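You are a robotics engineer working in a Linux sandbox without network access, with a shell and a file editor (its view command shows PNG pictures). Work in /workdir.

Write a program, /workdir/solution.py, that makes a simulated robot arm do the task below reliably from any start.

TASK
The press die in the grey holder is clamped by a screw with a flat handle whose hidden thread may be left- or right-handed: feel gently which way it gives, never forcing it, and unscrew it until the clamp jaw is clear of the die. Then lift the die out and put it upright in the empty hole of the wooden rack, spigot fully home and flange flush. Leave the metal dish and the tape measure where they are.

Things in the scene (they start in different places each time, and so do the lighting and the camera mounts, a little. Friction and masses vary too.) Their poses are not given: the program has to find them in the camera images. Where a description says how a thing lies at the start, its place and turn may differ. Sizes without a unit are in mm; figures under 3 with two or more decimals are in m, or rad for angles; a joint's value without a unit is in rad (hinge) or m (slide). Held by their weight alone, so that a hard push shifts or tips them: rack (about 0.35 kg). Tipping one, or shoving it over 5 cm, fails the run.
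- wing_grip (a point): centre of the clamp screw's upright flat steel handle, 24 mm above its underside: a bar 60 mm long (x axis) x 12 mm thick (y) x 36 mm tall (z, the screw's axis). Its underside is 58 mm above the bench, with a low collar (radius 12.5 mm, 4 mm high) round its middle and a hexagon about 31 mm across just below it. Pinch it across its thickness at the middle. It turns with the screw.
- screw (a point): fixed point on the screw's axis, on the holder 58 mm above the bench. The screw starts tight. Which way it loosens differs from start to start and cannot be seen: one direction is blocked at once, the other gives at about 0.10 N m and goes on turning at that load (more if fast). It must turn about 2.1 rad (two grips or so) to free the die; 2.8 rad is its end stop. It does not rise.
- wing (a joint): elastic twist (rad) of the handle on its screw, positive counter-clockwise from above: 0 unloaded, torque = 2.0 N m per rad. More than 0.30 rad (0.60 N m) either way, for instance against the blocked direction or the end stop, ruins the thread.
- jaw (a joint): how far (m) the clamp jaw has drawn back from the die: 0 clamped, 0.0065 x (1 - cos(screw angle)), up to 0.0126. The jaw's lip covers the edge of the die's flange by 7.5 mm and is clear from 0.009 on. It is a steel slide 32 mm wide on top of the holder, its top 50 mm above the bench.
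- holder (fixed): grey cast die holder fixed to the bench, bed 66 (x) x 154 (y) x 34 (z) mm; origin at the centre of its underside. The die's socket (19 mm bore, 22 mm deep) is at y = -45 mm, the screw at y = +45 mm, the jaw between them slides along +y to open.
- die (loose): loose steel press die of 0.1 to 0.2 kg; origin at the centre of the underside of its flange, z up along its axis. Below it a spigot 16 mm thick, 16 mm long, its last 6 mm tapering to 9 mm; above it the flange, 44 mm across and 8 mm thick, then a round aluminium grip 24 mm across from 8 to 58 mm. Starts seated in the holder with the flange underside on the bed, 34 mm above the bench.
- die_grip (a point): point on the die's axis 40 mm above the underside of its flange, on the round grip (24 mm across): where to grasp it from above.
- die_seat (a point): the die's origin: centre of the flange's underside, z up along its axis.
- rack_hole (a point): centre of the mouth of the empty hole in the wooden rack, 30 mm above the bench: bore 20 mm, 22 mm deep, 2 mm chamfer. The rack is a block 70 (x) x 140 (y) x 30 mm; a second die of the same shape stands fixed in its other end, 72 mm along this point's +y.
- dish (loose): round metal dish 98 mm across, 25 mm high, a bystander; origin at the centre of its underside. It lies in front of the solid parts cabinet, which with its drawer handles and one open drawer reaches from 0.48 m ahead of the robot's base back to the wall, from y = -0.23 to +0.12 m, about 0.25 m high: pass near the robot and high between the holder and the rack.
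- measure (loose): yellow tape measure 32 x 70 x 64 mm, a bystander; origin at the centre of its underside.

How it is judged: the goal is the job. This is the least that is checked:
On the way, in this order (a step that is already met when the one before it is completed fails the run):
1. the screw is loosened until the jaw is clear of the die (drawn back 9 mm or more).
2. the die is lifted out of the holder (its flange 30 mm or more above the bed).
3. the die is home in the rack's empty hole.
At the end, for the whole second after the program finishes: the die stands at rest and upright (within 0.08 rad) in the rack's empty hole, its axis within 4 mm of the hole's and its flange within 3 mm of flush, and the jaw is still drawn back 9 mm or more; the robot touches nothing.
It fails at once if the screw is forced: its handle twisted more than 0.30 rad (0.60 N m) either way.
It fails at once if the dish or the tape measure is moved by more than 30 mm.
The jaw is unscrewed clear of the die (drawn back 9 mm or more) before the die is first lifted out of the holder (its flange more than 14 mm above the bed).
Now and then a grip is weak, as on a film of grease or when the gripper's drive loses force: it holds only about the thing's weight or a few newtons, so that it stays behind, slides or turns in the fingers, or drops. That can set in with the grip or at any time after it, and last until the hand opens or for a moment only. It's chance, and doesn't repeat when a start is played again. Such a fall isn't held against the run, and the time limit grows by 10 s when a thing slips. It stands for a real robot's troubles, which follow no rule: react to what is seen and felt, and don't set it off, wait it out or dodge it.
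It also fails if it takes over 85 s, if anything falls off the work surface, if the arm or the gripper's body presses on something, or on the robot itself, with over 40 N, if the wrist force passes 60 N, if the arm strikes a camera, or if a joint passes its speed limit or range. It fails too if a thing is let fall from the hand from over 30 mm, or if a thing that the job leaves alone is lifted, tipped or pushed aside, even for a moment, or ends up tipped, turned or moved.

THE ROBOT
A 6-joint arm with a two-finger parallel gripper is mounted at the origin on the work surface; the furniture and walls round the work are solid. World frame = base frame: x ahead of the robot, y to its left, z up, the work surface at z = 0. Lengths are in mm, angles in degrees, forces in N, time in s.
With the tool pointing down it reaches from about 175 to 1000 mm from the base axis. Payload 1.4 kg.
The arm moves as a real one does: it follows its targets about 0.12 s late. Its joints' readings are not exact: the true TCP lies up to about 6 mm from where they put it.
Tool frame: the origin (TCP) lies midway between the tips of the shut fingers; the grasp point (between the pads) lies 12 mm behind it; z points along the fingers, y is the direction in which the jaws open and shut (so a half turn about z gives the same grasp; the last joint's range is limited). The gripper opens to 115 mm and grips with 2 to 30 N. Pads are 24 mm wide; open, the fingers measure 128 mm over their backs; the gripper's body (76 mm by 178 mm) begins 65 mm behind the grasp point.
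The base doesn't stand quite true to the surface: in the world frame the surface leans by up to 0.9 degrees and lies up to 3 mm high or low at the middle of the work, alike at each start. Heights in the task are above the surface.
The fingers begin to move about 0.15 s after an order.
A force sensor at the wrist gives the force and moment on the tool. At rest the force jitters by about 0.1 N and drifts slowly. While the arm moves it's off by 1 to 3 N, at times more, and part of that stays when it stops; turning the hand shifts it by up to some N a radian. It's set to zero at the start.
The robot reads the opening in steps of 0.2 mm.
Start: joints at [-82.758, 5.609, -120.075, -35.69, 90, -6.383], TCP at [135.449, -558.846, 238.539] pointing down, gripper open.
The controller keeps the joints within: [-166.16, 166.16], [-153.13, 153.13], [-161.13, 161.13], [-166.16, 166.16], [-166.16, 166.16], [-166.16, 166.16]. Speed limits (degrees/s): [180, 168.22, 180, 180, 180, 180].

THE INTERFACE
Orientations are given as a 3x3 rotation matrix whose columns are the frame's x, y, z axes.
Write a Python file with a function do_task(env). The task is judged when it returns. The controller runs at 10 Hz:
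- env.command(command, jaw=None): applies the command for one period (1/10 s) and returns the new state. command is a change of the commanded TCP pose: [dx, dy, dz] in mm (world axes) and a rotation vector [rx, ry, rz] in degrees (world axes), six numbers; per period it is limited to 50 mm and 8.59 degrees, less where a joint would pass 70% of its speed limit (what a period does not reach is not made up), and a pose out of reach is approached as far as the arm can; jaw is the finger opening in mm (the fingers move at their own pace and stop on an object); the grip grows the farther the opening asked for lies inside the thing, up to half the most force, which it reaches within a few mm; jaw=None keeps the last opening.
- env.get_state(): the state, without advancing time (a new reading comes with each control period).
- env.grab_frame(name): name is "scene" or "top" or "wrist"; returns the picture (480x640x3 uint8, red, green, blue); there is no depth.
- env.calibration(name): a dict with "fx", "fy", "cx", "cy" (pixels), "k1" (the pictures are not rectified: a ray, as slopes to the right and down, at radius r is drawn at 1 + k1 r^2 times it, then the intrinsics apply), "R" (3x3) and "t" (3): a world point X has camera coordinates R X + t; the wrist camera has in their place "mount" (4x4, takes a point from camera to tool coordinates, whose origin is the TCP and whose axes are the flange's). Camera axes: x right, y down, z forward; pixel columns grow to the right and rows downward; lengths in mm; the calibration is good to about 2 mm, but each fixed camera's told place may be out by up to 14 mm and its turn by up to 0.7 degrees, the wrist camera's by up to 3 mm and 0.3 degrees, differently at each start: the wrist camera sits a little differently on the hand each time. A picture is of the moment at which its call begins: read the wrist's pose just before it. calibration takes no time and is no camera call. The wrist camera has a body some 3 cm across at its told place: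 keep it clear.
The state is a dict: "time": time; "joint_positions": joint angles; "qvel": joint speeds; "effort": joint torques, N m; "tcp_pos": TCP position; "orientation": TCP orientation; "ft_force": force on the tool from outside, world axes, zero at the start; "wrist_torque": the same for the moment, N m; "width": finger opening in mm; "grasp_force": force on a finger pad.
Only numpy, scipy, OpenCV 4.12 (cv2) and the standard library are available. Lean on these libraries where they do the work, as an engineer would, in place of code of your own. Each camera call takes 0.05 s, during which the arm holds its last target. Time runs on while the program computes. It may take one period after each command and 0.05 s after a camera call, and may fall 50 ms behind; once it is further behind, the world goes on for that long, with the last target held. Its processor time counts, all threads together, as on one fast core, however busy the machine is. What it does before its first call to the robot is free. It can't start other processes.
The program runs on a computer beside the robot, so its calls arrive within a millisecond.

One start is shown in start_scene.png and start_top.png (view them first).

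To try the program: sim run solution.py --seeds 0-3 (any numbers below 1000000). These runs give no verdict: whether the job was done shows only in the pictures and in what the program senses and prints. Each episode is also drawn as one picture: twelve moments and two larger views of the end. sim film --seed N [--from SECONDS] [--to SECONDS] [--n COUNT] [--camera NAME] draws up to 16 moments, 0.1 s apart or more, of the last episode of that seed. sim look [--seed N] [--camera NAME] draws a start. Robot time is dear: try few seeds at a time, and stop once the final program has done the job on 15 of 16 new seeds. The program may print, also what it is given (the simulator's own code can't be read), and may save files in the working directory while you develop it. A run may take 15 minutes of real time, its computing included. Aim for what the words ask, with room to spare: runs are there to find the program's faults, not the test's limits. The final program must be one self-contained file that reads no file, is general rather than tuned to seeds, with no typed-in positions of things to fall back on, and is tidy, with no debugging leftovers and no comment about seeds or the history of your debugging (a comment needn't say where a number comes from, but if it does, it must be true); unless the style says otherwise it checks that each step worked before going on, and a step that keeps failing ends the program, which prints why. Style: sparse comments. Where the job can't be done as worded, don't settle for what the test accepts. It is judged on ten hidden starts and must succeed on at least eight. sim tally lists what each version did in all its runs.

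View /workdir/start_scene.png

View /workdir/start_top.png

```bash
cd /workdir; ls -la; sim --help; sim run --help; sim look --help; sim film --help; nproc; python3 -c "import cv2,scipy;print(cv2.__version__,scipy.__version__)"
```

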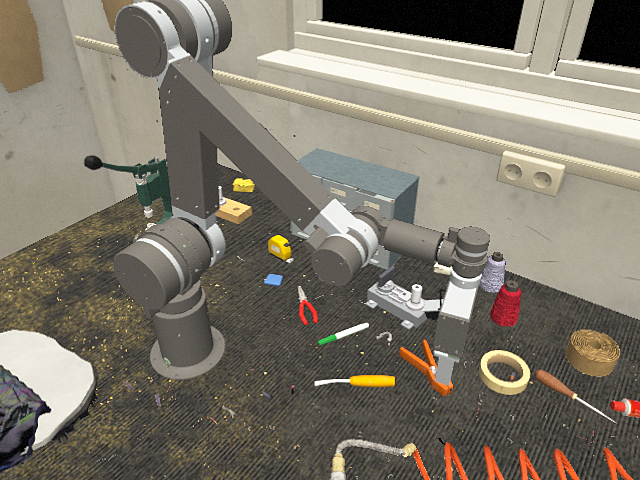

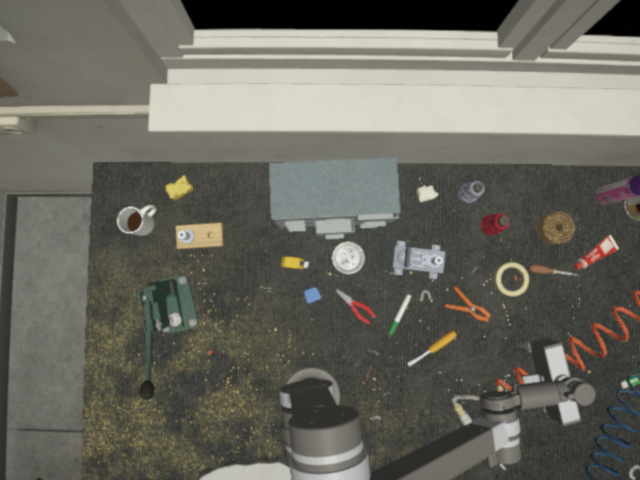

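```text
total 956
drwxr-xr-x  3 agent agent   4096 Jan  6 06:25 .
drwxr-xr-x 23 root  root    4096 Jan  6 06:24 ..
drwxr-xr-x  2 agent agent   4096 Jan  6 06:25 pics
-rw-r--r--  1 agent agent 605338 Jan  1  1970 start_scene.png
-rw-r--r--  1 agent agent 359685 Jan  1  1970 start_top.png
usage: sim [-h] {run,look,film,tally} ...

positional arguments:
  {run,look,film,tally}

options:
  -h, --help            show this help message and exit
usage: sim run [-h] [--seeds SEEDS] [--film] program

positional arguments:
  program

options:
  -h, --help     show this help message and exit
  --seeds SEEDS
  --film
usage: sim look [-h] [--seed SEED] [--camera CAMERA]

options:
  -h, --help       show this help message and exit
  --seed SEED
  --camera CAMERA
usage: sim film [-h] [--seed SEED] [--from START] [--to STOP] [--n N]
                [--camera CAMERA]

options:
  -h, --help       show this help message and exit
  --seed SEED
  --from START
  --to STOP
  --n N
  --camera CAMERA
4
4.12.0 1.16.1
```

```bash
cd /workdir; for s in 1 2 3 4 5 6; do sim look --seed $s --camera top; done; sim look --seed 1 --camera wrist; ls pics
```

```text
picture: /workdir/pics/look_1.png
picture: /workdir/pics/look_2.png
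picture: /workdir/pics/look_3.png
picture: /workdir/pics/look_4.png
picture: /workdir/pics/look_5.png
picture: /workdir/pics/look_6.png
picture: /workdir/pics/look_7.png
look_1.png
look_2.png
look_3.png
look_4.png
look_5.png
look_6.png
look_7.png
```

```bash
cd /workdir; python3 -c "
import cv2,numpy as np
ims=[cv2.imread(f'pics/look_{i}.png') for i in range(1,7)]
print(ims[0].shape)
ims=[cv2.resize(i[140:340,120:520],None,fx=2,fy=2,interpolation=cv2.INTER_CUBIC) for i in ims]
cv2.imwrite('m.png',np.vstack([np.hstack(ims[i:i+2]) for i in (0,2,4)]))"
```

View /workdir/m.png

View /workdir/pics/look_7.png

```text
(480, 640, 3)
```

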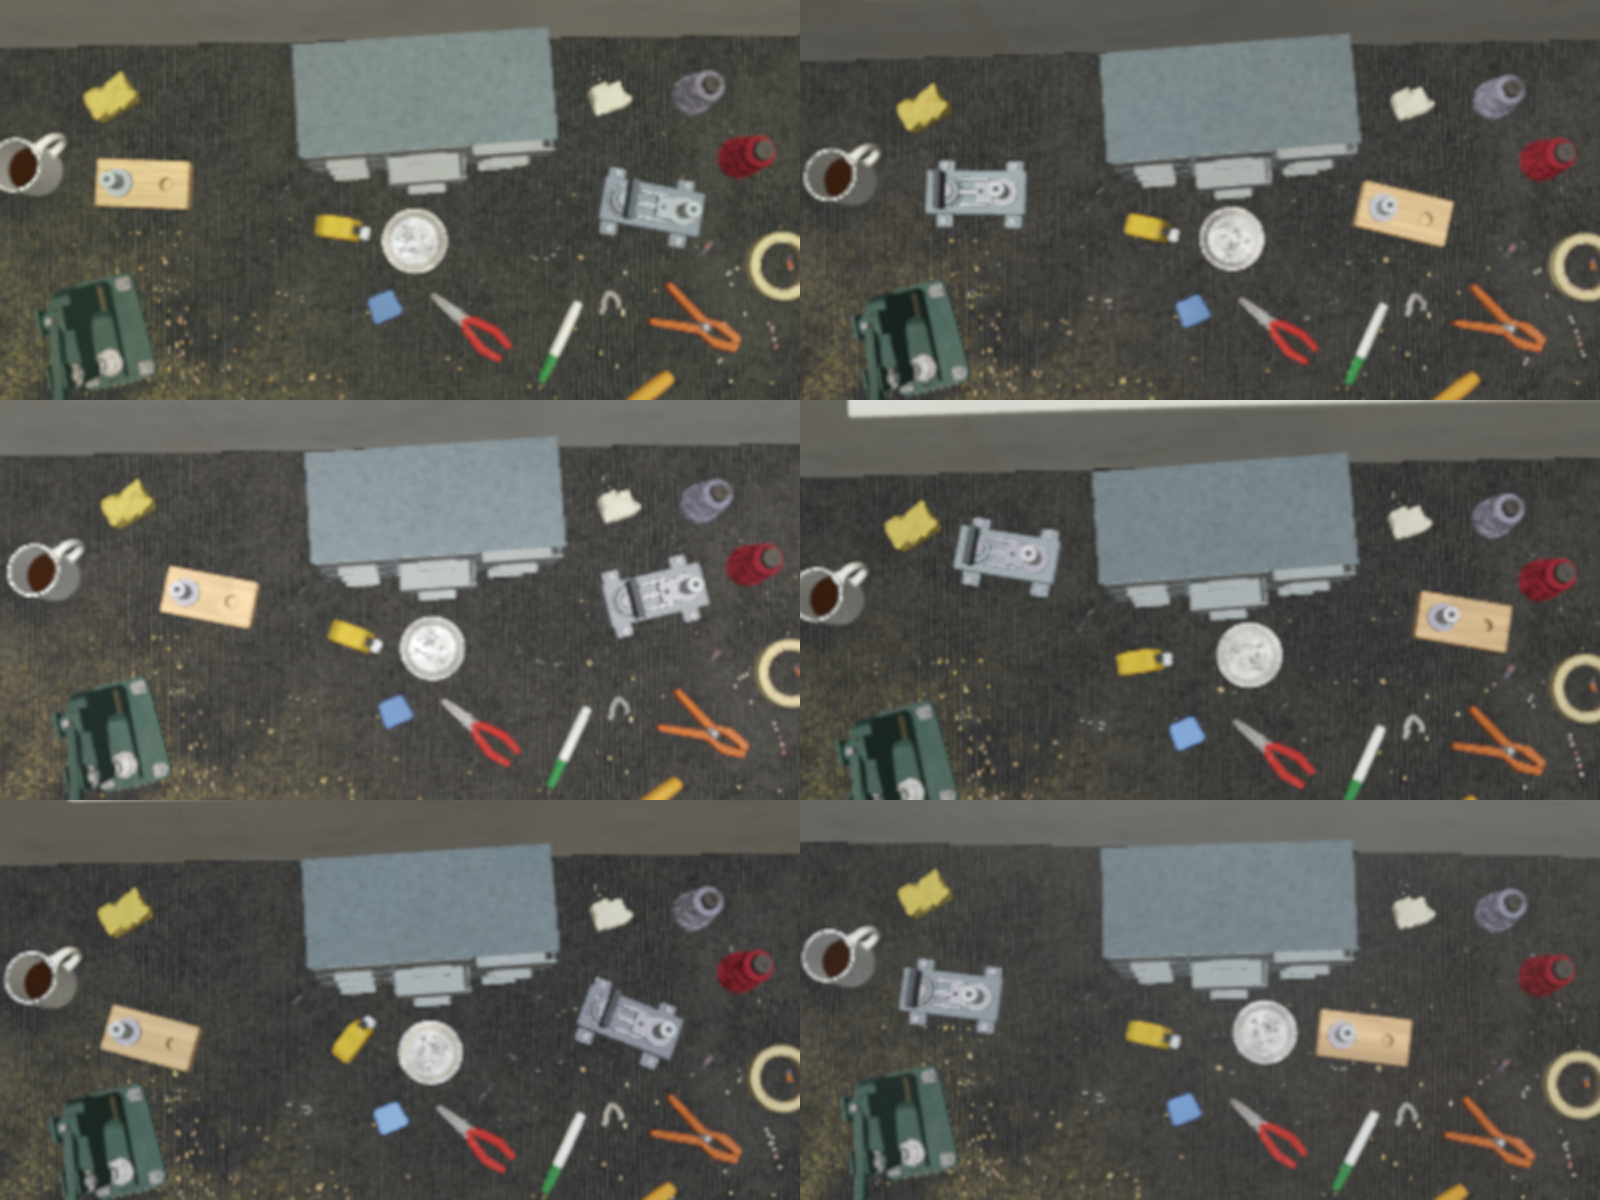

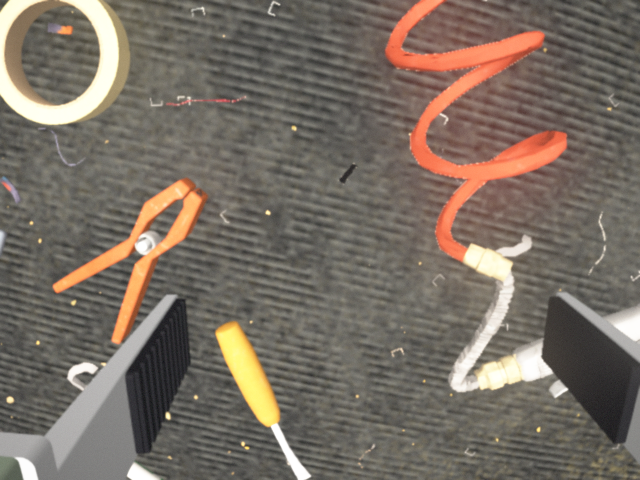

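```bash
cd /workdir; mkdir -p d; cat > p0.py <<'E'
import numpy as np, cv2, pickle
def do_task(env):
    np.set_printoptions(precision=3,suppress=True)
    c={n:env.calibration(n) for n in('top','scene','wrist')}
    print(c); print(env.get_state())
    pickle.dump((c,env.get_state(),{n:env.grab_frame(n) for n in c}),open('d/s0.pkl','wb'))
E
sim run p0.py --seeds 1; sim tally
```

```text
seed 1: ran (1.45 s)
  peaks (forces smoothed over 0.04 s; joint_speed as a share of its limit): {'wrist_N': 0.04, 'joint_speed': 0.0}
  printed:
    {'top': {'fx': 443.3912758541217, 'fy': 443.3912758541217, 'cx': 318.9786999281552, 'cy': 239.44866951694002, 'k1': -0.04712140949054742, 'R': array([[-0.019, -1.   , -0.005],
           [-0.998,  0.019, -0.067],
           [ 0.067,  0.004, -0.998]]), 't': array([   0.648,  463.992, 1349.307])}, 'scene': {'fx': 508.2749065719351, 'fy': 508.2749065719351, 'cx': 315.9895773713461, 'cy': 228.51447525593844, 'k1': 0.019513440610646467, 'R': array([[ 0.591, -0.807, -0.011],
           [-0.45 , -0.318, -0.835],
           [ 0.67 ,  0.498, -0.551]]), 't': array([-303.728,  288.979, 1169.886])}, 'wrist': {'fx': 513.788983011756, 'fy': 513.788983011756, 'cx': 312.4949531911708, 'cy': 237.17648718205805, 'k1': -0.134852733000156, 'mount': array([[   0.   ,   -0.967,   -0.255,   67.193],
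           [   1.   ,   -0.   ,    0.   ,  -20.58 ],
           [  -0.   ,   -0.255,    0.967, -150.339],
           [   0.   ,    0.   ,    0.   ,    1.   ]])}}
    {'time': 0.0, 'joint_positions': array([ -82.758,    5.649, -120.076,  -35.662,   90.   ,   -6.382]), 'qvel': array([-0.006,  0.006, -0.02 ,  0.04 ,  0.057,  0.041]), 'effort': array([  0.024, -17.421,  15.358,  -2.319,   0.034,   0.033]), 'tcp_pos': array([ 135.435, -558.71 ,  238.056]), 'orientation': array([[ 0.236, -0.972, -0.   ],
           [-0.972, -0.236,  0.001],
           [-0.001, -0.   , -1.   ]]), 'ft_force': array([0., 0., 0.]), 'wrist_torque': array([0.006, 0.004, 0.002]), 'grasp_force': 0.0, 'width': 115.15}
1 run
version 1, p0.py: 1 runs, on seeds 1; peak wrist force 0 N, highest fall 0 mm, largest shift of a thing to be left alone 0 mm
The program as it stands hasn't run.
```

```bash
cd /workdir; cat > lib0.py <<'E'
import numpy as np, cv2
from scipy.spatial.transform import Rotation as Rot
class Cam:
    def __init__(s,c,R,t,img=None):
        s.c=c; s.R=np.array(R); s.t=np.array(t); s.img=img; s.pos=-s.R.T@s.t
    def project(s,X):
        P=np.asarray(X,float)@s.R.T+s.t; u=P[...,:2]/P[...,2:]
        u=u*(1+s.c['k1']*(u*u).sum(-1,keepdims=True))
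        return u*[s.c['fx'],s.c['fy']]+[s.c['cx'],s.c['cy']]
    def plan(s,x0,y0,nx,ny,res,z):
        gx,gy=np.meshgrid(x0+res*np.arange(nx),y0+res*np.arange(ny),indexing='ij')
        uv=s.project(np.dstack([gx,gy,np.full(gx.shape,z)])).astype(np.float32)
        return cv2.remap(s.img,uv,None,cv2.INTER_LINEAR)
def box_search(mask,res,w,l):
    best=(-9,)
    n=int(130/res); g=np.arange(-n,n+1)*res; X,Y=np.meshgrid(g,g,indexing='ij')
    for a in np.radians(np.arange(-90,90,5)):
        u=abs(X*np.cos(a)+Y*np.sin(a)); v=abs(-X*np.sin(a)+Y*np.cos(a))
        i=(u<w/2)&(v<l/2); o=(u<w/2+30)&(v<l/2+30)&~((u<w/2+6)&(v<l/2+6))
        k=(i/i.sum()-o/o.sum()).astype(np.float32)
        r=cv2.filter2D(mask,-1,k,borderType=cv2.BORDER_CONSTANT); j=np.unravel_index(r.argmax(),r.shape)
        if r[j]>best[0]: best=(r[j],np.array(j)*res,a)
    return best
def coarse(cam):
    o=np.array([150,-700]); res=4
    p=cam.plan(*o,140,350,res,32.); hsv=cv2.cvtColor(p,cv2.COLOR_RGB2HSV).astype(int)
    h,s,v=hsv.transpose(2,0,1); b=np.median(v)
    wood=((h>8)&(h<26)&(s>55)&(s<160)&(v>1.7*b)).astype(np.float32)
    grey=((s<60)&(v>1.5*b)).astype(np.float32)
    r=box_search(wood,res,70,140); k=box_search(grey,res,70,154)
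    return (r[0],r[1]+o,r[2]),(k[0],k[1]+o,k[2])
def down(yaw):
    c,s=np.cos(yaw),np.sin(yaw); return np.array([[c,s,0],[s,-c,0],[0,0,-1.]])
E
cat > t.py <<'E'
from lib0 import *; import pickle
c,st,im=pickle.load(open('d/s0.pkl','rb'))
for f in [f'pics/look_{i}.png' for i in range(1,7)]+['start_top.png']:
    cam=Cam(c['top'],c['top']['R'],c['top']['t'],cv2.imread(f)[...,::-1].copy()); print(coarse(cam))
cam=Cam(c['top'],c['top']['R'],c['top']['t'],im['top'])
p=cam.plan(-100,-800,800,1600,1,0.)[::-1,::-1,::-1].copy()
for x in range(0,700,100): cv2.line(p,(0,699-x),(1600,699-x),(0,255,0),1); cv2.putText(p,str(x),(0,699-x),0,.5,(0,255,0))
for y in range(-700,800,100): cv2.line(p,(799-y,0),(799-y,800),(0,255,0),1); cv2.putText(p,str(y),(799-y,790),0,.5,(0,255,0))
cv2.imwrite('m.png',p)
E
python3 t.py
```

View /workdir/m.png

```text
((np.float32(0.8123981), array([494, 384]), np.float64(-0.08726646259971647)), (np.float32(0.8312162), array([ 446, -396]), np.float64(-0.17453292519943295)))
((np.float32(0.8363339), array([ 434, -320]), np.float64(-0.2617993877991494)), (np.float32(0.84497166), array([482, 332]), np.float64(0.0)))
((np.float32(0.81626016), array([474, 280]), np.float64(-0.17453292519943295)), (np.float32(0.8192213), array([ 462, -400]), np.float64(0.2617993877991494)))
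((np.float32(0.8211382), array([ 422, -412]), np.float64(-0.17453292519943295)), (np.float32(0.8424725), array([538, 284]), np.float64(-0.17453292519943295)))
((np.float32(0.80287886), array([410, 372]), np.float64(-0.2617993877991494)), (np.float32(0.82357246), array([ 422, -360]), np.float64(-0.4363323129985824)))
((np.float32(0.8155221), array([ 402, -256]), np.float64(-0.17453292519943295)), (np.float32(0.81090283), array([478, 372]), np.float64(-0.08726646259971647)))
((np.float32(0.80336136), array([482, 360]), np.float64(0.0)), (np.float32(0.82374877), array([ 398, -312]), np.float64(-0.17453292519943295)))
```

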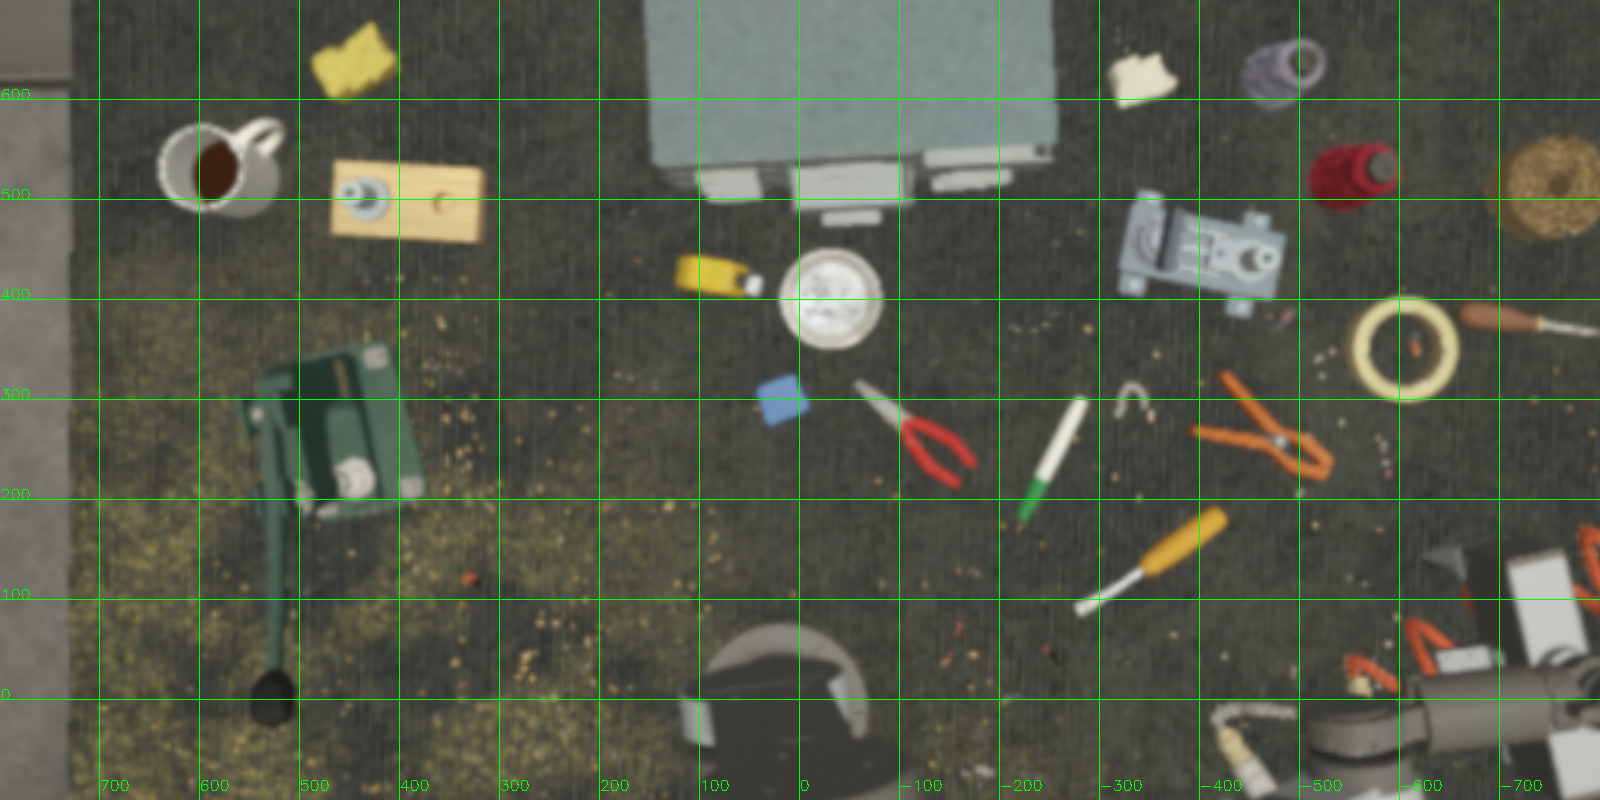

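```bash
cd /workdir; for s in $(seq 7 46); do sim look --seed $s --camera top; done >/dev/null; cat > t.py <<'E'
from lib0 import *; import pickle
c,st,im=pickle.load(open('d/s0.pkl','rb'))
T=[]
for s in range(7,47):
    cam=Cam(c['top'],c['top']['R'],c['top']['t'],cv2.imread(f'pics/look_{s+1}.png')[...,::-1].copy()); r,k=coarse(cam)
    print(s,'rack %.2f'%r[0],r[1],round(np.degrees(r[2])),'holder %.2f'%k[0],k[1],round(np.degrees(k[2])))
    T.append(cv2.resize(cam.plan(k[1][0]-100,k[1][1]-130,200,260,1,34.)[::-1,::-1,::-1],(260,200)))
cv2.imwrite('m.png',np.vstack([np.hstack(T[i:i+6]) for i in range(0,36,6)]))
E
python3 t.py
cat > p1.py <<'E'
import pickle,time
E
cat lib0.py >> p1.py; cat >> p1.py <<'E'
def do_task(env):
    c={n:env.calibration(n) for n in('top','scene','wrist')}
    st=env.get_state(); top=env.grab_frame('top')
    r,k=coarse(Cam(c['top'],c['top']['R'],c['top']['t'],top)); print(r,k)
    cur=np.r_[st['tcp_pos'],np.arctan2(st['orientation'][1][0],st['orientation'][0][0])]
    shots=[]; log=[]
    def go(p,yaw):
        nonlocal cur
        d=np.r_[p,yaw]-cur; n=int(max(np.linalg.norm(d[:3])/25,abs(np.degrees(d[3]))/5,3))+1
        w=np.diff((1-np.cos(np.linspace(0,np.pi,n+1)))/2)
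        for f in w: log.append(env.command([*(d[:3]*f),0,0,np.degrees(d[3])*f]))
        cur=cur+d
    def shot(tag):
        for i in range(4): s=env.command([0]*6); log.append(s)
        print(tag,np.round(s['tcp_pos']-cur[:3],2),np.round(s['joint_positions']),np.round(s['ft_force'],1),np.round(s['wrist_torque'],3),s['time'])
        shots.append((tag,s,env.grab_frame('wrist')))
    for tag,o in sorted([('rack',r),('holder',k)],key=lambda e:e[1][1][1]):
        x,y=o[1]; a=o[2]
        if y>0: go([330,-200,260],cur[3]); go([330,150,260],0)
        go([x-20,y,200],a); shot(tag)
        go([x-20,y,140],a); shot(tag)
        go([x,y+(45 if tag=='holder' else -36),120],a); shot(tag)
        go([x,y,160],a-np.sign(y)*-1.2); shot(tag)
        go([x-20,y,260],0)
    pickle.dump((c,top,r,k,shots,log),open('d/w%d_%d.pkl'%(k[1][0],k[1][1]),'wb'))
E
sim run p1.py --seeds 1-2
```

View /workdir/m.png

```text
7 rack 0.82 [434 296] 10 holder 0.85 [ 414 -272] -30
8 rack 0.80 [ 358 -316] -5 holder 0.83 [478 268] 10
9 rack 0.81 [490 256] 15 holder 0.83 [ 378 -356] 5
10 rack 0.82 [ 422 -304] 10 holder 0.81 [550 288] -25
11 rack 0.82 [ 386 -404] -15 holder 0.83 [406 320] -35
12 rack 0.81 [502 340] -15 holder 0.84 [ 442 -368] -20
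13 rack 0.82 [454 276] -15 holder 0.87 [ 458 -336] -30
14 rack 0.82 [514 316] 10 holder 0.86 [ 398 -284] 0
15 rack 0.80 [ 386 -448] -5 holder 0.82 [394 268] -35
16 rack 0.82 [462 316] 10 holder 0.79 [ 494 -348] 10
17 rack 0.81 [ 474 -360] 0 holder 0.83 [510 244] -15
18 rack 0.81 [486 324] 0 holder 0.83 [ 382 -292] -30
19 rack 0.83 [422 228] 0 holder 0.83 [ 422 -236] 5
20 rack 0.82 [550 232] 15 holder 0.75 [ 470 -308] -10
21 rack 0.82 [ 386 -360] -15 holder 0.83 [502 292] -15
22 rack 0.82 [478 216] 10 holder 0.86 [ 326 -256] 15
23 rack 0.82 [ 378 -368] -10 holder 0.80 [510 388] -10
24 rack 0.83 [406 216] -15 holder 0.86 [ 382 -280] 0
25 rack 0.82 [ 450 -284] 10 holder 0.81 [490 300] -25
26 rack 0.82 [ 470 -340] -10 holder 0.83 [338 284] 25
27 rack 0.82 [454 300] -15 holder 0.83 [ 366 -308] -25
28 rack 0.83 [ 422 -232] 15 holder 0.82 [358 296] -30
29 rack 0.82 [ 334 -280] -5 holder 0.84 [502 280] 0
30 rack 0.83 [ 382 -240] -15 holder 0.83 [406 220] -10
31 rack 0.82 [442 220] -15 holder 0.83 [ 466 -336] -15
32 rack 0.81 [434 396] 5 holder 0.87 [ 386 -268] -20
33 rack 0.83 [414 188] 0 holder 0.85 [ 430 -332] 0
34 rack 0.82 [ 434 -312] 15 holder 0.82 [458 308] 0
35 rack 0.80 [514 268] 15 holder 0.84 [ 426 -288] 5
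36 rack 0.82 [ 350 -416] 10 holder 0.86 [382 228] -20
37 rack 0.81 [462 348] -15 holder 0.84 [ 382 -276] 30
38 rack 0.81 [ 402 -384] 0 holder 0.84 [446 340] 25
39 rack 0.81 [510 264] -10 holder 0.87 [ 410 -284] -15
40 rack 0.83 [398 216] -10 holder 0.84 [ 382 -372] -35
41 rack 0.83 [ 370 -268] 0 holder 0.83 [462 264] 15
42 rack 0.83 [ 434 -316] 5 holder 0.83 [418 268] -10
43 rack 0.82 [ 414 -376] -10 holder 0.86 [410 208] 5
44 rack 0.82 [ 358 -212] -5 holder 0.85 [494 228] 0
45 rack 0.83 [ 426 -384] 5 holder 0.83 [482 328] 15
46 rack 0.83 [ 394 -376] 10 holder 0.84 [502 336] 15
seed 1: ran (17.43 s, 0.18 s of it while the program computed)
  peaks (forces smoothed over 0.04 s; joint_speed as a share of its limit): {'wrist_N': 1.1, 'joint_speed': 0.43}
  printed:
    (np.float32(0.8123981), array([494, 384]), np.float64(-0.08726646259971647)) (np.float32(0.8312162), array([ 446, -396]), np.float64(-0.17453292519943295))
    holder [-0.41 -0.25  0.79] [ -49.   10. -121.  -41.   90.  -39.] [1.4 4.5 0.1] [ 0.03 -0.01  0.07] 2.0333
    holder [ 0.19 -0.54  1.67] [ -49.   17. -123.  -50.   90.  -39.] [1.4 4.8 0. ] [ 0.022 -0.012  0.075] 2.8833
    holder [ 0.18  0.34 -0.04] [ -45.   18. -126.  -54.   90.  -35.] [ 2.   4.8 -0.4] [ 0.03  -0.014  0.086] 3.7333
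    holder [ 0.   -0.14  0.45] [ -48.   16. -121.  -47.   90.   31.] [-0.1  0.3  0.2] [0.    0.004 0.   ] 5.5833
    rack [-0.37 -0.89  0.77] [  33.   13. -117.  -40.   90.   38.] [ 1.6  4.7 -0.2] [ 0.031 -0.01   0.088] 11.2333
    rack [0.36 0.09 1.76] [  33.   19. -119.  -49.   90.   38.] [ 1.8  4.4 -0.1] [ 0.021 -0.021  0.083] 12.0833
    rack [-0.   -0.7  -0.17] [  29.   21. -121.  -52.   90.   34.] [1.6 5.1 0.3] [ 0.021 -0.015  0.087] 12.9333
    rack [-0.03 -0.16  0.49] [  32.   19. -116.  -45.   90.  -32.] [-2.1  7.7 -0.2] [0.047 0.017 0.122] 14.7833
seed 2: ran (17.54 s, 0.19 s of it while the program computed)
  peaks (forces smoothed over 0.04 s; joint_speed as a share of its limit): {'wrist_N': 1.15, 'joint_speed': 0.44}
  printed:
    (np.float32(0.82160395), array([ 462, -332]), np.float64(-0.2617993877991494)) (np.float32(0.8476469), array([518, 340]), np.float64(0.0))
    rack [-0.36 -0.29  0.79] [ -44.    7. -125.  -42.   90.  -29.] [-0.3  1.5  0.1] [ 0.001 -0.002 -0.011] 2.2417
    rack [ 0.26 -0.52  1.74] [ -44.   14. -128.  -51.   90.  -29.] [ 0.   1.2 -0.2] [-0.001 -0.012 -0.011] 3.0917
    rack [ 0.17 -0.01  1.22] [ -45.   20. -123.  -53.   90.  -30.] [0.2 1.6 0.4] [-0.008  0.    -0.014] 3.9417
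    rack [-0.03 -0.37  0.74] [ -42.   13. -125.  -48.   90.   42.] [-0.2 -0.4  0.1] [0.007 0.002 0.008] 5.7917
    holder [-0.48 -0.83  0.95] [  28.   12. -118.  -41.   90.   28.] [-0.3  1.4  0. ] [-0.008 -0.009 -0.004] 11.2417
    holder [0.37 0.07 1.77] [  28.   19. -120.  -49.   90.   28.] [-0.1  1.5  0. ] [-0.011 -0.004 -0.002] 12.0917
    holder [-0.15 -0.1   1.18] [  31.   25. -114.  -50.   90.   31.] [-0.5  1.3  0.3] [-0.003 -0.008 -0.005] 12.9417
    holder [0.04 0.06 0.78] [  27.   18. -117.  -46.   90.  -41.] [-2.   2.  -0.1] [-0.004 -0.01   0.014] 14.7917
seed 1 drawn, picture: /workdir/pics/film_3_1.png
seed 2 drawn, picture: /workdir/pics/film_3_2.png
2 run
```

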